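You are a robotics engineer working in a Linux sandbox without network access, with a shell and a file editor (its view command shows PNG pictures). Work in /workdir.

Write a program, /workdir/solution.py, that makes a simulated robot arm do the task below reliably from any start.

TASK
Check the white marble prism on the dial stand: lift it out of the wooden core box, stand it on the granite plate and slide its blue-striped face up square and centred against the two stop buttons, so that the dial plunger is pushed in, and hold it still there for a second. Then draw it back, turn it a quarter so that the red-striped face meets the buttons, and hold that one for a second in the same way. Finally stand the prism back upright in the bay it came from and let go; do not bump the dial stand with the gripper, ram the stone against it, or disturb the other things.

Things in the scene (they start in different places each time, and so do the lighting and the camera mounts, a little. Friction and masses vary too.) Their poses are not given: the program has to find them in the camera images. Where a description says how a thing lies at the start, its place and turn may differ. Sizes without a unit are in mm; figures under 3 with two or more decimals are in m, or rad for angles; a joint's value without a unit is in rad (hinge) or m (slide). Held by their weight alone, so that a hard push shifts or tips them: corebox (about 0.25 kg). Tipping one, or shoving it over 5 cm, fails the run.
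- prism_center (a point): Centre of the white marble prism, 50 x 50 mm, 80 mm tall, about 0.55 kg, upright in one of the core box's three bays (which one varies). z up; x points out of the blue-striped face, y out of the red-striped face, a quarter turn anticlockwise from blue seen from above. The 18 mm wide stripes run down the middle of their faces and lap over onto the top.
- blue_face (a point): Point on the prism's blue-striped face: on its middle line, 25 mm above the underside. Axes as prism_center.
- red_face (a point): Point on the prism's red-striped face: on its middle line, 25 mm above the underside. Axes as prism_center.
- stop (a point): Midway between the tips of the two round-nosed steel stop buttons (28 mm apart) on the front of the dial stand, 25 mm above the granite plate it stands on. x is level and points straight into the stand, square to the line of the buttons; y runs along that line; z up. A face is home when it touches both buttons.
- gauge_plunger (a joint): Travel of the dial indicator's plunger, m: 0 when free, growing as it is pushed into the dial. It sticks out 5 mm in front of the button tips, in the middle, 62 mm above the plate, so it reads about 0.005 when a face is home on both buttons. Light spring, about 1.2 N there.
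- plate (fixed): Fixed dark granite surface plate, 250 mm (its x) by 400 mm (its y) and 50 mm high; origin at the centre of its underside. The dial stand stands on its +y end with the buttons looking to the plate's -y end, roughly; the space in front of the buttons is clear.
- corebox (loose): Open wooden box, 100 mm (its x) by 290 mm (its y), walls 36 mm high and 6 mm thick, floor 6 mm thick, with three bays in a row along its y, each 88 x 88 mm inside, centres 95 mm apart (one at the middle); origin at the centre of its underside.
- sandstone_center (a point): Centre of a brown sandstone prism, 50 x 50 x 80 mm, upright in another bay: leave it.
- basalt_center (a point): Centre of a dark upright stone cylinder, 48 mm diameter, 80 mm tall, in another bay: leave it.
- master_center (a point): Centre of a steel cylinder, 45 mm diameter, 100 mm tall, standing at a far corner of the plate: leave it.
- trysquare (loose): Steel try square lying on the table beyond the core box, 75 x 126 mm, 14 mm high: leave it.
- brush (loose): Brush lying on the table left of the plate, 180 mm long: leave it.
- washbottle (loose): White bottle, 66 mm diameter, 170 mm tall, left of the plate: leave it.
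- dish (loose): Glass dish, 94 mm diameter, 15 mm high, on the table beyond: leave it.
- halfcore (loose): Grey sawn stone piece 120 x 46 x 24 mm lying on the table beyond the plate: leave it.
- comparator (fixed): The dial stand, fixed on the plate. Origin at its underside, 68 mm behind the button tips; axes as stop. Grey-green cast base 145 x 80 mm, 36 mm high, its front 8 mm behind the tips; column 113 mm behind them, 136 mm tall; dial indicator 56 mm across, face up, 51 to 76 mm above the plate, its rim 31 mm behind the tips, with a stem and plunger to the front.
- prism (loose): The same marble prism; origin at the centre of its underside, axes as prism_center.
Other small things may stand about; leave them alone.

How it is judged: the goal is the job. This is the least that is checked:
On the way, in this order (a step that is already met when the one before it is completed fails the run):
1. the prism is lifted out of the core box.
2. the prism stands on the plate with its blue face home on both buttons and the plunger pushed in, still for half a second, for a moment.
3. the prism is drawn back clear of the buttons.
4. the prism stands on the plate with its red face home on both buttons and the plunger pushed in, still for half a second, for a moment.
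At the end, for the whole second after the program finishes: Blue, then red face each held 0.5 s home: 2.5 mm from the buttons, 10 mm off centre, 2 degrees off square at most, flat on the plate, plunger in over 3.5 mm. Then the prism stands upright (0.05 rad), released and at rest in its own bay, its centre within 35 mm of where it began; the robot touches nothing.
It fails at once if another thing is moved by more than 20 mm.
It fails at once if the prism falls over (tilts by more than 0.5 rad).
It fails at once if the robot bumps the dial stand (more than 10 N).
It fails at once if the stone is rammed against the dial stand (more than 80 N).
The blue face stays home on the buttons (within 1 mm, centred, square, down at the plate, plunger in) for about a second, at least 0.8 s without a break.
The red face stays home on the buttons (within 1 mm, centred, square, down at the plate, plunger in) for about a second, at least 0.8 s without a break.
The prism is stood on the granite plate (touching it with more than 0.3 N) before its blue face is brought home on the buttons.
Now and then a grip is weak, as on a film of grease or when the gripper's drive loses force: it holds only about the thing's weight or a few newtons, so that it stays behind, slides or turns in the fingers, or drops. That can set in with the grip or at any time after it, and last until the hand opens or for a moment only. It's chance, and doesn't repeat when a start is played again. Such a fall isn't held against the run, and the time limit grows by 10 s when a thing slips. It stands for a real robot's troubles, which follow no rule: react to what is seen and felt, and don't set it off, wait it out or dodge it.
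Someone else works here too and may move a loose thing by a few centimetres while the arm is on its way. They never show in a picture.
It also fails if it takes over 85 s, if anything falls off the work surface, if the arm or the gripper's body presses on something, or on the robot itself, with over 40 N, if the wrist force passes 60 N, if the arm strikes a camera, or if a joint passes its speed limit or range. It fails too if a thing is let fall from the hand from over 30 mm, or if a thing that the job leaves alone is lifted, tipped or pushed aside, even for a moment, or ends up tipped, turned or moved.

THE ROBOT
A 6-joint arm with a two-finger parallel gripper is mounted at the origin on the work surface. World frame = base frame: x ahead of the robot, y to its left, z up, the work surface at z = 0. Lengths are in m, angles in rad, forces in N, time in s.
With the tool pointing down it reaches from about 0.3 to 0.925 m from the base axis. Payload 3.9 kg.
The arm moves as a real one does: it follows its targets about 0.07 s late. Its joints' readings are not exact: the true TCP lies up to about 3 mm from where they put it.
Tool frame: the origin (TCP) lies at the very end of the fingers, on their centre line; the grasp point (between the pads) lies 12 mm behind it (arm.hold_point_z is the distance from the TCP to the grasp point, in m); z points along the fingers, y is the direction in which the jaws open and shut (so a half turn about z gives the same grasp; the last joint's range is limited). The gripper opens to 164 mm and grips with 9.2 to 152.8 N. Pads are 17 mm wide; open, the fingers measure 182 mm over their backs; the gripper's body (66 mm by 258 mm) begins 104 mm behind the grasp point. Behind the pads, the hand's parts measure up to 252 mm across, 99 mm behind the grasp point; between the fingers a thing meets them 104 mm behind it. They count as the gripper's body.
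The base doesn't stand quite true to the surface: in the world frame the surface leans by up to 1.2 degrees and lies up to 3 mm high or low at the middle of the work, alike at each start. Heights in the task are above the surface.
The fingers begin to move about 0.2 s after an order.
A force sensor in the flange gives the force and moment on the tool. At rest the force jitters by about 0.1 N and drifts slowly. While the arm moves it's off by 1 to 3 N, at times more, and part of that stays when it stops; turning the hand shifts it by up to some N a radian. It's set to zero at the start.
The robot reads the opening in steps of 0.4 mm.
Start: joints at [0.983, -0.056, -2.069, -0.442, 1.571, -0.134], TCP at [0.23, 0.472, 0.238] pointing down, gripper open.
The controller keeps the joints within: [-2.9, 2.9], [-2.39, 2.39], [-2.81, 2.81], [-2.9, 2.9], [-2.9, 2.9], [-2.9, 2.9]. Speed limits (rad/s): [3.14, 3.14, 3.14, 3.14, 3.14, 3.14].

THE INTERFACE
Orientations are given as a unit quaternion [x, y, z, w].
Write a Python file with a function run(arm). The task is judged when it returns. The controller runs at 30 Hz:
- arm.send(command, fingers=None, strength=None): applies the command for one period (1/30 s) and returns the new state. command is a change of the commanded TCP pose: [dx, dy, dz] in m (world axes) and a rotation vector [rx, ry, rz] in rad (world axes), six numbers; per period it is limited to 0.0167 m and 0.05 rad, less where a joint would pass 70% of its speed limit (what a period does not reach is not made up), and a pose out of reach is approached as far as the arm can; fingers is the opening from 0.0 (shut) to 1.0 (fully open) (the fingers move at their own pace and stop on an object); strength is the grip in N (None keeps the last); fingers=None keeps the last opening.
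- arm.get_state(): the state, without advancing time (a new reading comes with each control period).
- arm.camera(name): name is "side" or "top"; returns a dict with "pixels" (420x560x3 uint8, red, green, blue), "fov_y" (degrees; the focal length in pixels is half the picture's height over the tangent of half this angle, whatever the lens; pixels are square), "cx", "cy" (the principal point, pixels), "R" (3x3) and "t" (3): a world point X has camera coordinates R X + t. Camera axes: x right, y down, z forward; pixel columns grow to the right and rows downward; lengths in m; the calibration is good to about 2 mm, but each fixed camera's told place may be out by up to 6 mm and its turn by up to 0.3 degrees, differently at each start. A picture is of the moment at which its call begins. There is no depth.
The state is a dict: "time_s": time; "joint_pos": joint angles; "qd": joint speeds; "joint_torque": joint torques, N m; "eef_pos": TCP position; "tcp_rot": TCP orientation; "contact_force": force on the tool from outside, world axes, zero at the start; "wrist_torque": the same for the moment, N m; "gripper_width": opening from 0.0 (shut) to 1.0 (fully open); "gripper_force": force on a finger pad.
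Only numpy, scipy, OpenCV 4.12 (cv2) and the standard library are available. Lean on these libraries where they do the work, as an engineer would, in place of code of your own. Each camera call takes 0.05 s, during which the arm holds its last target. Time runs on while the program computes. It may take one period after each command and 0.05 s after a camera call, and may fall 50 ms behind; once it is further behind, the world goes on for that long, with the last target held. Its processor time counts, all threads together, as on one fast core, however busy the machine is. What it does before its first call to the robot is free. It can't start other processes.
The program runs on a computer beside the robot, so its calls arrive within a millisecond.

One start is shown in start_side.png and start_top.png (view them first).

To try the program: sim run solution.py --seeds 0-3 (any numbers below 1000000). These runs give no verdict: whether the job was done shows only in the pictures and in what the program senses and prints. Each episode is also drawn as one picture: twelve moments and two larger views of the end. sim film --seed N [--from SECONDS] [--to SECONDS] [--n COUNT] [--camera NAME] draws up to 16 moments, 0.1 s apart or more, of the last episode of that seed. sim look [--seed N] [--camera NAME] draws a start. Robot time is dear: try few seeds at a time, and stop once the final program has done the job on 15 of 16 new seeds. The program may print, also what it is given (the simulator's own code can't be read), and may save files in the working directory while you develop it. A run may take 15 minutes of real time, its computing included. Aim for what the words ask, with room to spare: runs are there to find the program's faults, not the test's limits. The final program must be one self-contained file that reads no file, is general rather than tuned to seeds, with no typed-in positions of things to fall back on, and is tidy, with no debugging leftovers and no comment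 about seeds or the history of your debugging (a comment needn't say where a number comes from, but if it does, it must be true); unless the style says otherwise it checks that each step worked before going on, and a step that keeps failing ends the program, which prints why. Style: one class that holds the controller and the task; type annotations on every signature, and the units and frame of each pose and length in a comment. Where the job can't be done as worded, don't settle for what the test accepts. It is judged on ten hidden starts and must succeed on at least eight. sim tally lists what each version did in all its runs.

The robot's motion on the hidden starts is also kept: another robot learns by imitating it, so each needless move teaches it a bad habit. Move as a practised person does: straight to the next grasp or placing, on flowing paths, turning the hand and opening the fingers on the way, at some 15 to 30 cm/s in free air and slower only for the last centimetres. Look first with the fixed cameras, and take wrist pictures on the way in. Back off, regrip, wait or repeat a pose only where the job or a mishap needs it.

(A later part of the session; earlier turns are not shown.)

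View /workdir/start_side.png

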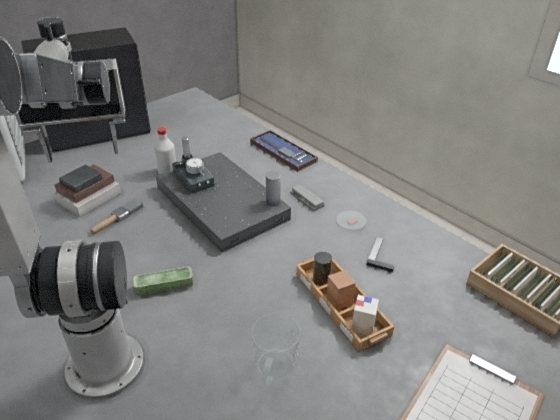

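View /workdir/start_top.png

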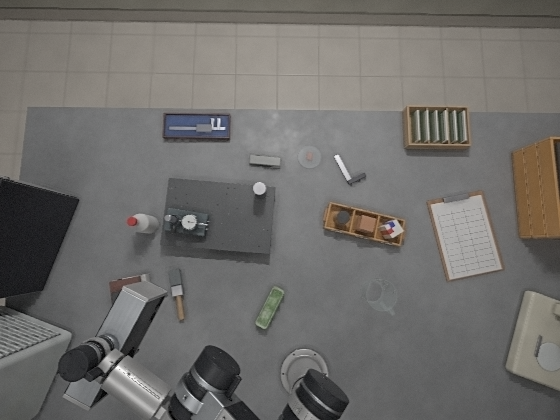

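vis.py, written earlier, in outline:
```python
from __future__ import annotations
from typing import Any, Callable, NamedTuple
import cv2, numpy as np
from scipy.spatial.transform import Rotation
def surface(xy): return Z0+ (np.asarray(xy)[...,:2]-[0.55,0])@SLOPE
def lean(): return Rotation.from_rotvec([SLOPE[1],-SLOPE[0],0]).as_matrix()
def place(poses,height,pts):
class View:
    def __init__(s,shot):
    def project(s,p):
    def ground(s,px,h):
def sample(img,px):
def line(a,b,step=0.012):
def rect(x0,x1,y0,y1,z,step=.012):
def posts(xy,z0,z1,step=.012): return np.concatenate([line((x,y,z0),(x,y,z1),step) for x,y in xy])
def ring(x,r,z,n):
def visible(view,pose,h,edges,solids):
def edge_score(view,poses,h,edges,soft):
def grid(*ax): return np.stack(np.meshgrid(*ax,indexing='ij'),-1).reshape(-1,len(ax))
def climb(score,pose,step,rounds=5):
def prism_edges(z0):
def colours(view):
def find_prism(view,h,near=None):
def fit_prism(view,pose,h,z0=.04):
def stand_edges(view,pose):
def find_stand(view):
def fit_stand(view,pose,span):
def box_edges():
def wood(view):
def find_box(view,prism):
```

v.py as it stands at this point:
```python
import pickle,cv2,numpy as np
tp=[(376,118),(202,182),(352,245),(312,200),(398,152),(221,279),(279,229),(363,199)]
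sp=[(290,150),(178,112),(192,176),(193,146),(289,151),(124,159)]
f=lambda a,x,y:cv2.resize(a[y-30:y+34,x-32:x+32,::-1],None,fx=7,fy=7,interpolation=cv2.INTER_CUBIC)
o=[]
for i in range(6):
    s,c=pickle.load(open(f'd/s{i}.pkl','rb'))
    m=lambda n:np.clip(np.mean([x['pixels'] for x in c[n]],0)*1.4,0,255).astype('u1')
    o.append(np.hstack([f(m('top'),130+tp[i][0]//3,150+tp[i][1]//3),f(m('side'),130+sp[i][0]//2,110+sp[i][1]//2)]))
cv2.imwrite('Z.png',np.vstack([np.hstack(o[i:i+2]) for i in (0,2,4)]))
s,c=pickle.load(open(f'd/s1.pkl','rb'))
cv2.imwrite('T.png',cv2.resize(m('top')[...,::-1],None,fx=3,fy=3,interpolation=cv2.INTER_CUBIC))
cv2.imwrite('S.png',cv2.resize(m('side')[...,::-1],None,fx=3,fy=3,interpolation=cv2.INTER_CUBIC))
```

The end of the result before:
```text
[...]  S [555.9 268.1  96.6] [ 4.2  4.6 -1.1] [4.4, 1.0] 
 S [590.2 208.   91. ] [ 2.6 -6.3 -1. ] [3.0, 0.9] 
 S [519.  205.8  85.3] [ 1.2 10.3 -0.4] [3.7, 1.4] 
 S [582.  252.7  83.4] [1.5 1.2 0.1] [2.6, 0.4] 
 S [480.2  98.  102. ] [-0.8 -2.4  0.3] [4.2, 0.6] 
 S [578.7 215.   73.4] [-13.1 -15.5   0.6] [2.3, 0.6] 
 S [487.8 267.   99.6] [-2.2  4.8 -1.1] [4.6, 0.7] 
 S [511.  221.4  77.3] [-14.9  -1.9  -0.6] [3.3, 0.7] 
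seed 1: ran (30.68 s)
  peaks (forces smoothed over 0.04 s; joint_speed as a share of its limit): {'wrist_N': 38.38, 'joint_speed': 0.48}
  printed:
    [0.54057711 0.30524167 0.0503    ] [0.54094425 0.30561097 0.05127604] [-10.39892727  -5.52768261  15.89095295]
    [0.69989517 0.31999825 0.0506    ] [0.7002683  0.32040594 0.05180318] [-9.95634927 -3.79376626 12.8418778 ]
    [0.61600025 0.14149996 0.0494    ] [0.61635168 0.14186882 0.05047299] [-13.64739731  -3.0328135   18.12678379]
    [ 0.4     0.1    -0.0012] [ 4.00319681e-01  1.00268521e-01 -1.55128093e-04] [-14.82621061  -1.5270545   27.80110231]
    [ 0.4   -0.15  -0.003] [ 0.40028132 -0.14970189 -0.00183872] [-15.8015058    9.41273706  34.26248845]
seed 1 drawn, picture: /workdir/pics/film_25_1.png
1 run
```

```bash
cd /workdir; cat > v.py <<'E'
from vis import *
import pickle
np.set_printoptions(precision=2,suppress=True,linewidth=200)
log,pics=pickle.load(open('d/ex1.pkl','rb'))
idx=[i for i,l in enumerate(log) if l[0]=='pr']
for l in log[0:idx[0]-5:4]+log[idx[0]-5:idx[0]+70]:
    s=l[3];print(l[0],f"{s['time_s']:.2f}",l[1]*1e3,(s['eef_pos']-l[1])*1e3,np.degrees((Rotation.from_quat(s['tcp_rot'])*Rotation.from_quat(l[2]).inv()).as_rotvec()),s['contact_force'],s['wrist_torque'],round(s['gripper_width']*164,1))
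rows=[]
for s,t,d in pics:
    r=[]
    for sh,rr in((t,60),(d,75)):
        v=View(sh); R=Rotation.from_quat(s['tcp_rot']);w=s['gripper_width']*.082
        pts=R.apply(np.r_[grid([-.0085,.0085],[-w,w],[0,-.03]),grid([-.033,.033],[-.129,.129],[-.116])])+s['eef_pos']
        c=np.round(v.project((s['eef_pos']+[0,0,.08])[None])[0]).astype(int)-rr;k=900/(2*rr)
        im=cv2.resize(sh['pixels'][c[1]:c[1]+2*rr,c[0]:c[0]+2*rr,::-1],(900,900),interpolation=cv2.INTER_CUBIC)
        for p in (v.project(pts)-c+.5)*k: cv2.circle(im,p.astype(int),2,(0,255,0),-1)
        r.append(im)
    rows.append(r)
for j,n in enumerate('TS'): cv2.imwrite(n+'.png',np.vstack([np.hstack([rows[i][j],rows[i+1][j]]) for i in(0,2)]))
E
python3 v.py
```

View /workdir/S.png

View /workdir/T.png

```text
mv 0.08 [230.17 471.4  238.02] [-0.24  0.11  0.01] [ 0.    0.   -0.02] [-0.14  0.11 -0.09] [-0.01  0.   -0.01] 163.8
mv 0.22 [235.49 468.54 238.02] [-3.33  1.88  0.15] [ 0.01 -0.01 -0.22] [-0.9   0.81 -0.27] [ 0.05  0.11 -0.  ] 163.8
mv 0.35 [247.14 462.31 238.02] [-5.9   3.56  0.46] [ 0.04 -0.02 -0.44] [-0.42  1.16  0.28] [ 0.03  0.09 -0.01] 154.8
mv 0.48 [264.16 453.2  238.02] [-8.19  4.75  0.53] [ 0.04 -0.03 -0.66] [0.21 1.73 0.15] [0.05 0.06 0.  ] 135.7
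mv 0.62 [285.58 441.73 238.02] [-10.54   5.24   0.3 ] [ 0.02 -0.01 -0.82] [-0.33  1.09 -0.39] [ 0.02  0.07 -0.02] 115.8
mv 0.75 [310.47 428.41 238.02] [-12.08   6.     0.32] [ 0.02 -0.01 -0.95] [ 0.27  1.84 -1.62] [0.02 0.05 0.  ] 96.0
mv 0.88 [337.86 413.75 238.02] [-13.15   6.59   0.34] [ 0.02 -0.01 -1.05] [ 0.16  1.49 -0.28] [0.01 0.03 0.01] 76.1
mv 1.02 [366.8  398.26 238.02] [-13.79   6.94   0.35] [ 0.02 -0.   -1.1 ] [1.05 0.54 0.5 ] [ 0.    0.01 -0.01] 56.2
mv 1.15 [396.34 382.45 238.02] [-13.97   7.04   0.37] [ 0.02 -0.   -1.12] [ 0.33  1.12 -1.39] [-0.01 -0.   -0.01] 36.4
mv 1.28 [425.52 366.83 238.02] [-13.68   6.93   0.41] [ 0.02 -0.01 -1.11] [1.69 2.06 0.51] [-0.   -0.02 -0.  ] 16.5
mv 1.42 [453.39 351.91 238.02] [-12.69   6.72   0.66] [ 0.05 -0.06 -1.05] [ 2.3   2.   -0.33] [-0.02 -0.03 -0.  ] 4.1
mv 1.55 [478.99 338.21 238.02] [-11.47   6.09   0.71] [ 0.05 -0.07 -0.96] [2.21 2.57 0.05] [-0.02 -0.05 -0.01] 3.4
mv 1.68 [501.37 326.23 238.02] [-9.9  5.2  0.7] [ 0.04 -0.07 -0.84] [ 1.93  2.03 -0.26] [-0.03 -0.06 -0.01] 3.4
mv 1.82 [519.58 316.48 238.02] [-7.86  4.06  0.68] [ 0.03 -0.07 -0.68] [2.11 2.51 0.29] [-0.03 -0.07 -0.  ] 3.4
mv 1.95 [532.66 309.48 238.02] [-5.41  2.69  0.67] [ 0.03 -0.07 -0.47] [ 3.37  2.76 -0.21] [-0.04 -0.07 -0.02] 3.4
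mv 2.08 [539.66 305.73 238.02] [-2.43  1.3   0.62] [ 0.04 -0.05 -0.23] [ 3.17  2.73 -0.56] [-0.05 -0.1  -0.01] 3.4
mv 2.22 [540.58 305.24 238.02] [0.08 0.18 0.52] [ 0.05 -0.02 -0.03] [ 2.2   2.11 -0.65] [-0.04 -0.03 -0.01] 3.4
mv 2.35 [540.58 305.24 238.02] [0.15 0.28 0.54] [ 0.07 -0.02 -0.  ] [ 1.89  2.73 -0.55] [-0.    0.   -0.02] 3.4
mv 2.48 [540.58 305.24 229.99] [0.93 0.61 6.87] [ 0.11 -0.11 -0.  ] [2.14 3.07 2.  ] [ 0.01 -0.04 -0.  ] 3.4
mv 2.62 [540.58 305.24 208.91] [ 1.04  0.66 12.35] [ 0.11 -0.12 -0.  ] [2.95 2.93 2.17] [ 0.    0.01 -0.03] 3.4
mv 2.75 [540.58 305.24 179.32] [ 0.95  0.62 15.52] [ 0.1  -0.09 -0.  ] [2.66 2.39 1.64] [-0.   -0.01 -0.03] 3.4
mv 2.88 [540.58 305.24 145.75] [ 0.85  0.58 16.63] [ 0.09 -0.06 -0.  ] [1.38 2.91 0.65] [ 0.01 -0.01 -0.01] 3.4
mv 3.02 [540.58 305.24 112.76] [ 0.7   0.52 15.66] [ 0.07 -0.02 -0.  ] [ 2.67  2.69 -0.06] [ 0.01 -0.01 -0.03] 3.4
mv 3.15 [540.58 305.24  84.87] [ 0.5   0.43 12.58] [ 0.06  0.01 -0.  ] [ 2.66  3.   -0.49] [ 0.01 -0.02 -0.01] 3.4
mv 3.28 [540.58 305.24  66.63] [0.24 0.32 7.38] [ 0.04  0.05 -0.  ] [ 2.54  3.15 -1.64] [ 0.01 -0.   -0.03] 3.4
mv 3.42 [540.58 305.24  62.  ] [0.02 0.23 0.76] [ 0.03  0.07 -0.  ] [ 2.43  3.15 -1.27] [ 0.01  0.02 -0.02] 3.4
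mv 3.45 [540.58 305.24  62.  ] [0.07 0.25 0.24] [ 0.03  0.06 -0.  ] [ 1.86  3.17 -0.7 ] [ 0.01  0.02 -0.02] 3.4
mv 3.48 [540.58 305.24  62.  ] [0.26 0.33 0.31] [ 0.05  0.03 -0.  ] [2.46 3.11 0.02] [ 0.02 -0.01 -0.02] 3.4
mv 3.52 [540.58 305.24  62.  ] [0.4  0.39 0.43] [ 0.06 -0.   -0.  ] [2.37 3.15 0.14] [ 0.   -0.02 -0.02] 3.4
mv 3.55 [540.58 305.24  62.  ] [0.46 0.41 0.47] [ 0.07 -0.01 -0.  ] [2.86 3.4  0.25] [ 0.01 -0.02 -0.02] 3.4
mv 3.58 [540.58 305.24  62.  ] [0.46 0.41 0.47] [ 0.06 -0.01 -0.  ] [ 2.33  3.15 -0.35] [ 0.01 -0.   -0.01] 3.4
pr 3.62 [540.58 305.24  61.7 ] [0.46 0.42 0.77] [ 0.07 -0.01 -0.  ] [ 2.62  3.28 -0.39] [-0.    0.01 -0.03] 3.4
pr 3.65 [540.58 305.24  61.4 ] [0.51 0.44 1.12] [ 0.07 -0.03 -0.  ] [ 2.44  3.21 -0.33] [ 0.02 -0.   -0.03] 3.4
pr 3.68 [540.58 305.24  61.1 ] [0.59 0.47 1.42] [ 0.08 -0.05 -0.  ] [2.6  3.2  0.05] [ 0.01 -0.01 -0.02] 3.4
pr 3.72 [540.58 305.24  60.8 ] [0.65 0.5  1.59] [ 0.09 -0.07 -0.  ] [ 2.4   3.11 -0.02] [ 0.01  0.   -0.03] 3.4
pr 3.75 [540.58 305.24  60.5 ] [0.64 0.49 1.62] [ 0.09 -0.07 -0.  ] [ 2.87  3.35 -0.33] [ 0.01  0.   -0.02] 3.4
pr 3.78 [540.58 305.24  60.2 ] [0.59 0.47 1.59] [ 0.09 -0.06 -0.  ] [ 2.29  3.54 -0.42] [-0.   -0.   -0.03] 3.4
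pr 3.82 [540.58 305.24  59.9 ] [0.52 0.45 1.51] [ 0.08 -0.05 -0.  ] [ 2.63  3.49 -0.72] [ 0.01 -0.   -0.01] 3.4
pr 3.85 [540.58 305.24  59.6 ] [0.46 0.43 1.44] [ 0.08 -0.05 -0.  ] [ 2.34  3.61 -0.57] [ 0.    0.   -0.02] 3.4
pr 3.88 [540.58 305.24  59.3 ] [0.42 0.4  1.38] [ 0.08 -0.04 -0.  ] [ 2.31  3.19 -0.14] [ 0.   -0.   -0.01] 3.4
pr 3.92 [540.58 305.24  59.  ] [0.39 0.38 1.32] [ 0.08 -0.03 -0.  ] [ 2.02  3.49 -0.05] [ 0.01 -0.01 -0.02] 3.4
pr 3.95 [540.58 305.24  58.7 ] [0.37 0.37 1.26] [ 0.07 -0.03 -0.  ] [ 2.16  3.02 -0.02] [ 0.01 -0.01 -0.03] 3.4
pr 3.98 [540.58 305.24  58.4 ] [0.35 0.36 1.22] [ 0.07 -0.03 -0.  ] [1.99 3.29 0.23] [ 0.01  0.   -0.02] 3.4
pr 4.02 [540.58 305.24  58.1 ] [0.32 0.36 1.18] [ 0.07 -0.02 -0.  ] [1.9  3.16 0.05] [ 0.01 -0.   -0.01] 3.4
pr 4.05 [540.58 305.24  57.8 ] [0.32 0.35 1.15] [ 0.07 -0.02 -0.  ] [ 1.79  3.32 -0.04] [ 0.   -0.01 -0.02] 3.4
pr 4.08 [540.58 305.24  57.5 ] [0.3  0.34 1.12] [ 0.07 -0.02 -0.  ] [ 2.01  3.31 -0.15] [ 0.   -0.   -0.02] 3.4
pr 4.12 [540.58 305.24  57.2 ] [0.29 0.34 1.09] [ 0.07 -0.02 -0.  ] [ 2.27  3.22 -0.05] [ 0.    0.01 -0.04] 3.4
pr 4.15 [540.58 305.24  56.9 ] [0.29 0.34 1.09] [ 0.07 -0.02 -0.  ] [ 2.27  3.09 -0.14] [ 0.01  0.01 -0.01] 3.4
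pr 4.18 [540.58 305.24  56.6 ] [0.29 0.34 1.07] [ 0.07 -0.01 -0.  ] [ 2.23  2.94 -0.09] [ 0.01  0.   -0.02] 3.4
pr 4.22 [540.58 305.24  56.3 ] [0.28 0.33 1.06] [ 0.07 -0.01 -0.  ] [ 1.97  2.63 -0.22] [-0.01 -0.01 -0.02] 3.4
pr 4.25 [540.58 305.24  56.  ] [0.27 0.33 1.05] [ 0.07 -0.01 -0.  ] [ 2.05  2.74 -0.34] [-0.   -0.02 -0.03] 3.4
pr 4.28 [540.58 305.24  55.7 ] [0.26 0.33 1.04] [ 0.07 -0.01 -0.  ] [ 1.94  3.13 -0.28] [ 0.01  0.   -0.01] 3.4
pr 4.32 [540.58 305.24  55.4 ] [0.27 0.34 1.03] [ 0.07 -0.01 -0.  ] [2.12 2.96 0.04] [ 0.01 -0.   -0.02] 3.4
pr 4.35 [540.58 305.24  55.1 ] [0.26 0.34 1.03] [ 0.07 -0.01 -0.  ] [1.46 3.34 0.05] [ 0.   -0.   -0.02] 3.4
pr 4.38 [540.58 305.24  54.8 ] [0.26 0.32 1.01] [ 0.06 -0.01 -0.  ] [ 1.75  3.29 -0.27] [ 0.01  0.   -0.01] 3.4
pr 4.42 [540.58 305.24  54.5 ] [0.26 0.34 1.02] [ 0.07 -0.01 -0.  ] [ 1.83  2.79 -0.11] [ 0.    0.01 -0.  ] 3.4
pr 4.45 [540.58 305.24  54.2 ] [0.25 0.33 1.01] [ 0.06 -0.01 -0.  ] [ 1.59  2.58 -0.29] [-0.    0.01 -0.02] 3.4
pr 4.48 [540.58 305.24  53.9 ] [0.26 0.33 1.02] [ 0.06 -0.01 -0.  ] [ 1.8   2.63 -0.14] [-0.01 -0.01 -0.02] 3.4
pr 4.52 [540.58 305.24  53.6 ] [0.25 0.32 1.01] [ 0.06 -0.01 -0.  ] [ 2.08  2.53 -0.26] [-0.01 -0.01 -0.02] 3.4
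pr 4.55 [540.58 305.24  53.3 ] [0.25 0.32 1.01] [ 0.06 -0.01 -0.  ] [ 2.04  2.81 -0.25] [-0.    0.   -0.01] 3.4
pr 4.58 [540.58 305.24  53.  ] [0.24 0.33 1.  ] [ 0.06 -0.01 -0.  ] [2.03 2.71 0.02] [ 0.01 -0.02 -0.01] 3.4
pr 4.62 [540.58 305.24  52.7 ] [0.26 0.32 1.01] [ 0.06 -0.01 -0.  ] [ 1.88  2.53 -0.05] [ 0.   -0.   -0.01] 3.4
pr 4.65 [540.58 305.24  52.4 ] [0.26 0.32 1.01] [ 0.07 -0.01 -0.  ] [1.93 2.2  0.21] [ 0.01  0.01 -0.02] 3.4
pr 4.68 [540.58 305.24  52.1 ] [0.26 0.33 1.01] [ 0.06 -0.01 -0.  ] [ 1.93  2.87 -0.07] [ 0.01 -0.   -0.01] 3.4
pr 4.72 [540.58 305.24  51.8 ] [0.24 0.32 0.99] [ 0.06 -0.01 -0.  ] [ 1.86  2.89 -0.11] [ 0.01  0.   -0.02] 3.4
pr 4.75 [540.58 305.24  51.5 ] [0.25 0.32 1.01] [ 0.06 -0.01 -0.  ] [2.12 3.09 0.24] [-0.   -0.01 -0.02] 3.4
pr 4.78 [540.58 305.24  51.2 ] [0.24 0.33 1.  ] [ 0.06 -0.01 -0.  ] [ 2.05  2.99 -0.02] [ 0.01 -0.01 -0.01] 3.4
pr 4.82 [540.58 305.24  50.9 ] [0.26 0.33 1.01] [ 0.06 -0.01 -0.  ] [2.26 3.16 0.16] [ 0.01 -0.   -0.02] 3.4
pr 4.85 [540.58 305.24  50.6 ] [0.24 0.32 0.99] [ 0.06 -0.01 -0.  ] [2.5  2.82 0.53] [ 0.02 -0.01 -0.02] 3.4
pr 4.88 [540.58 305.24  50.3 ] [0.27 0.34 1.03] [ 0.07 -0.01 -0.  ] [-0.53  1.37  6.53] [-0.28  0.66 -0.03] 3.4
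pr 4.92 [540.58 305.24  50.3 ] [0.35 0.37 0.98] [ 0.07 -0.03 -0.  ] [-7.98 -2.16 15.61] [-1.29  2.77 -0.05] 3.4
pr 4.95 [540.58 305.24  50.3 ] [0.36 0.37 0.98] [ 0.08 -0.04 -0.  ] [-8.44 -2.65 16.04] [-1.35  2.84 -0.04] 3.4
pr 4.98 [540.58 305.24  50.3 ] [0.37 0.38 0.98] [ 0.08 -0.05 -0.  ] [-8.47 -2.8  15.76] [-1.34  2.77 -0.04] 3.4
pr 5.02 [540.58 305.24  50.3 ] [0.36 0.37 0.97] [ 0.08 -0.05 -0.  ] [-8.1  -2.34 15.46] [-1.33  2.72 -0.04] 3.4
pr 5.05 [540.58 305.24  50.3 ] [0.36 0.37 0.97] [ 0.08 -0.05 -0.  ] [-8.06 -2.37 15.49] [-1.33  2.72 -0.05] 3.4
pr 5.08 [540.58 305.24  50.3 ] [0.37 0.38 0.99] [ 0.08 -0.05 -0.  ] [-8.06 -2.14 15.49] [-1.33  2.72 -0.04] 3.4
pr 5.12 [540.58 305.24  50.3 ] [0.37 0.38 0.99] [ 0.08 -0.05 -0.  ] [-7.84 -2.4  15.6 ] [-1.32  2.72 -0.05] 3.4
pr 5.15 [540.58 305.24  50.3 ] [0.36 0.36 0.98] [ 0.08 -0.05 -0.  ] [-8.03 -2.37 15.64] [-1.33  2.7  -0.05] 3.4
pr 5.18 [540.58 305.24  50.3 ] [0.37 0.38 0.98] [ 0.08 -0.05 -0.  ] [-8.08 -2.26 15.59] [-1.32  2.73 -0.03] 3.4
pr 5.22 [540.58 305.24  50.3 ] [0.37 0.37 0.98] [ 0.08 -0.05 -0.  ] [-8.07 -2.38 15.54] [-1.33  2.72 -0.03] 3.4
mv 5.25 [540.58 305.24  50.79] [0.36 0.38 0.49] [ 0.08 -0.05 -0.  ] [-8.21 -2.5  15.32] [-1.34  2.71 -0.03] 3.4
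mv 5.28 [540.58 305.24  52.13] [ 0.35  0.36 -0.83] [ 0.08 -0.05 -0.  ] [-5.47 -1.08 11.  ] [-1.01  2.02 -0.04] 3.4
mv 5.32 [540.58 305.24  54.16] [ 0.11  0.26 -2.66] [ 0.07 -0.02 -0.  ] [3.06 3.   0.45] [ 0.06 -0.12 -0.03] 3.4
mv 5.35 [540.58 305.24  56.7 ] [-0.53 -0.01 -4.62] [ 0.03  0.07 -0.  ] [ 1.9   1.81 -1.44] [-0.03  0.01 -0.01] 3.4
mv 5.38 [540.58 305.24  59.59] [-1.06 -0.23 -6.09] [-0.    0.15 -0.  ] [ 1.59  2.19 -1.99] [-0.02  0.04 -0.02] 3.4
mv 5.42 [540.58 305.24  62.65] [-1.21 -0.29 -6.82] [-0.02  0.18 -0.  ] [ 2.03  2.11 -1.87] [-0.02  0.04 -0.02] 3.4
mv 5.45 [540.58 305.24  65.71] [-1.06 -0.23 -6.87] [-0.01  0.16 -0.  ] [ 1.83  2.16 -1.01] [-0.01  0.01 -0.02] 3.4
mv 5.48 [540.58 305.24  68.6 ] [-0.76 -0.11 -6.42] [ 0.01  0.13 -0.  ] [ 2.04  3.13 -0.48] [ 0.   -0.01 -0.02] 3.4
mv 5.52 [540.58 305.24  71.14] [-0.43  0.04 -5.57] [ 0.03  0.08 -0.  ] [2.45 2.89 0.77] [ 0.   -0.   -0.03] 3.4
mv 5.55 [540.58 305.24  73.17] [-0.15  0.16 -4.44] [ 0.05  0.04 -0.  ] [2.79 2.69 0.72] [ 0.01 -0.01 -0.03] 3.4
mv 5.58 [540.58 305.24  74.51] [ 0.09  0.27 -3.04] [ 0.06  0.   -0.  ] [1.96 2.61 1.14] [ 0.01  0.   -0.02] 3.4
mv 5.62 [540.58 305.24  75.  ] [ 0.29  0.35 -1.38] [ 0.07 -0.03 -0.  ] [1.46 2.94 1.28] [-0.01  0.   -0.02] 3.4
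mv 5.65 [540.58 305.24  75.  ] [0.45 0.4  0.01] [ 0.08 -0.05 -0.  ] [1.92 2.76 0.79] [-0.01 -0.01 -0.01] 3.4
mv 5.68 [540.58 305.24  75.  ] [0.49 0.43 0.62] [ 0.09 -0.06 -0.  ] [2.04 2.87 0.85] [ 0.   -0.02 -0.01] 3.4
mv 5.72 [540.58 305.24  75.  ] [0.4  0.39 0.71] [ 0.08 -0.05 -0.  ] [1.76 2.77 0.15] [ 0.   -0.   -0.01] 3.4
mv 5.75 [540.58 305.24  75.  ] [0.28 0.34 0.61] [ 0.07 -0.03 -0.  ] [ 1.86  2.83 -0.38] [-0.01  0.02 -0.02] 3.4
mv 5.78 [540.58 305.24  75.  ] [0.24 0.32 0.57] [ 0.07 -0.02 -0.  ] [ 2.02  2.51 -0.17] [-0.    0.01 -0.02] 3.4
mv 5.82 [540.58 305.24  75.  ] [0.24 0.31 0.58] [ 0.07 -0.02 -0.  ] [1.96 2.6  0.01] [ 0.01  0.01 -0.01] 3.4
mv 5.85 [541.17 305.3   75.  ] [-0.37  0.27  0.58] [ 0.07 -0.02 -0.  ] [ 1.69  2.55 -0.06] [-0.01  0.02 -0.  ] 3.4
mv 5.88 [542.9  305.46  75.  ] [-1.92  0.18  0.65] [ 0.07 -0.02  0.  ] [ 0.25  2.24 -0.11] [-0.06  0.16 -0.02] 3.4
mv 5.92 [545.67 305.71  75.  ] [-3.8   0.19  0.79] [ 0.07 -0.02  0.02] [-0.67  2.79  0.05] [-0.    0.24 -0.01] 3.4
```

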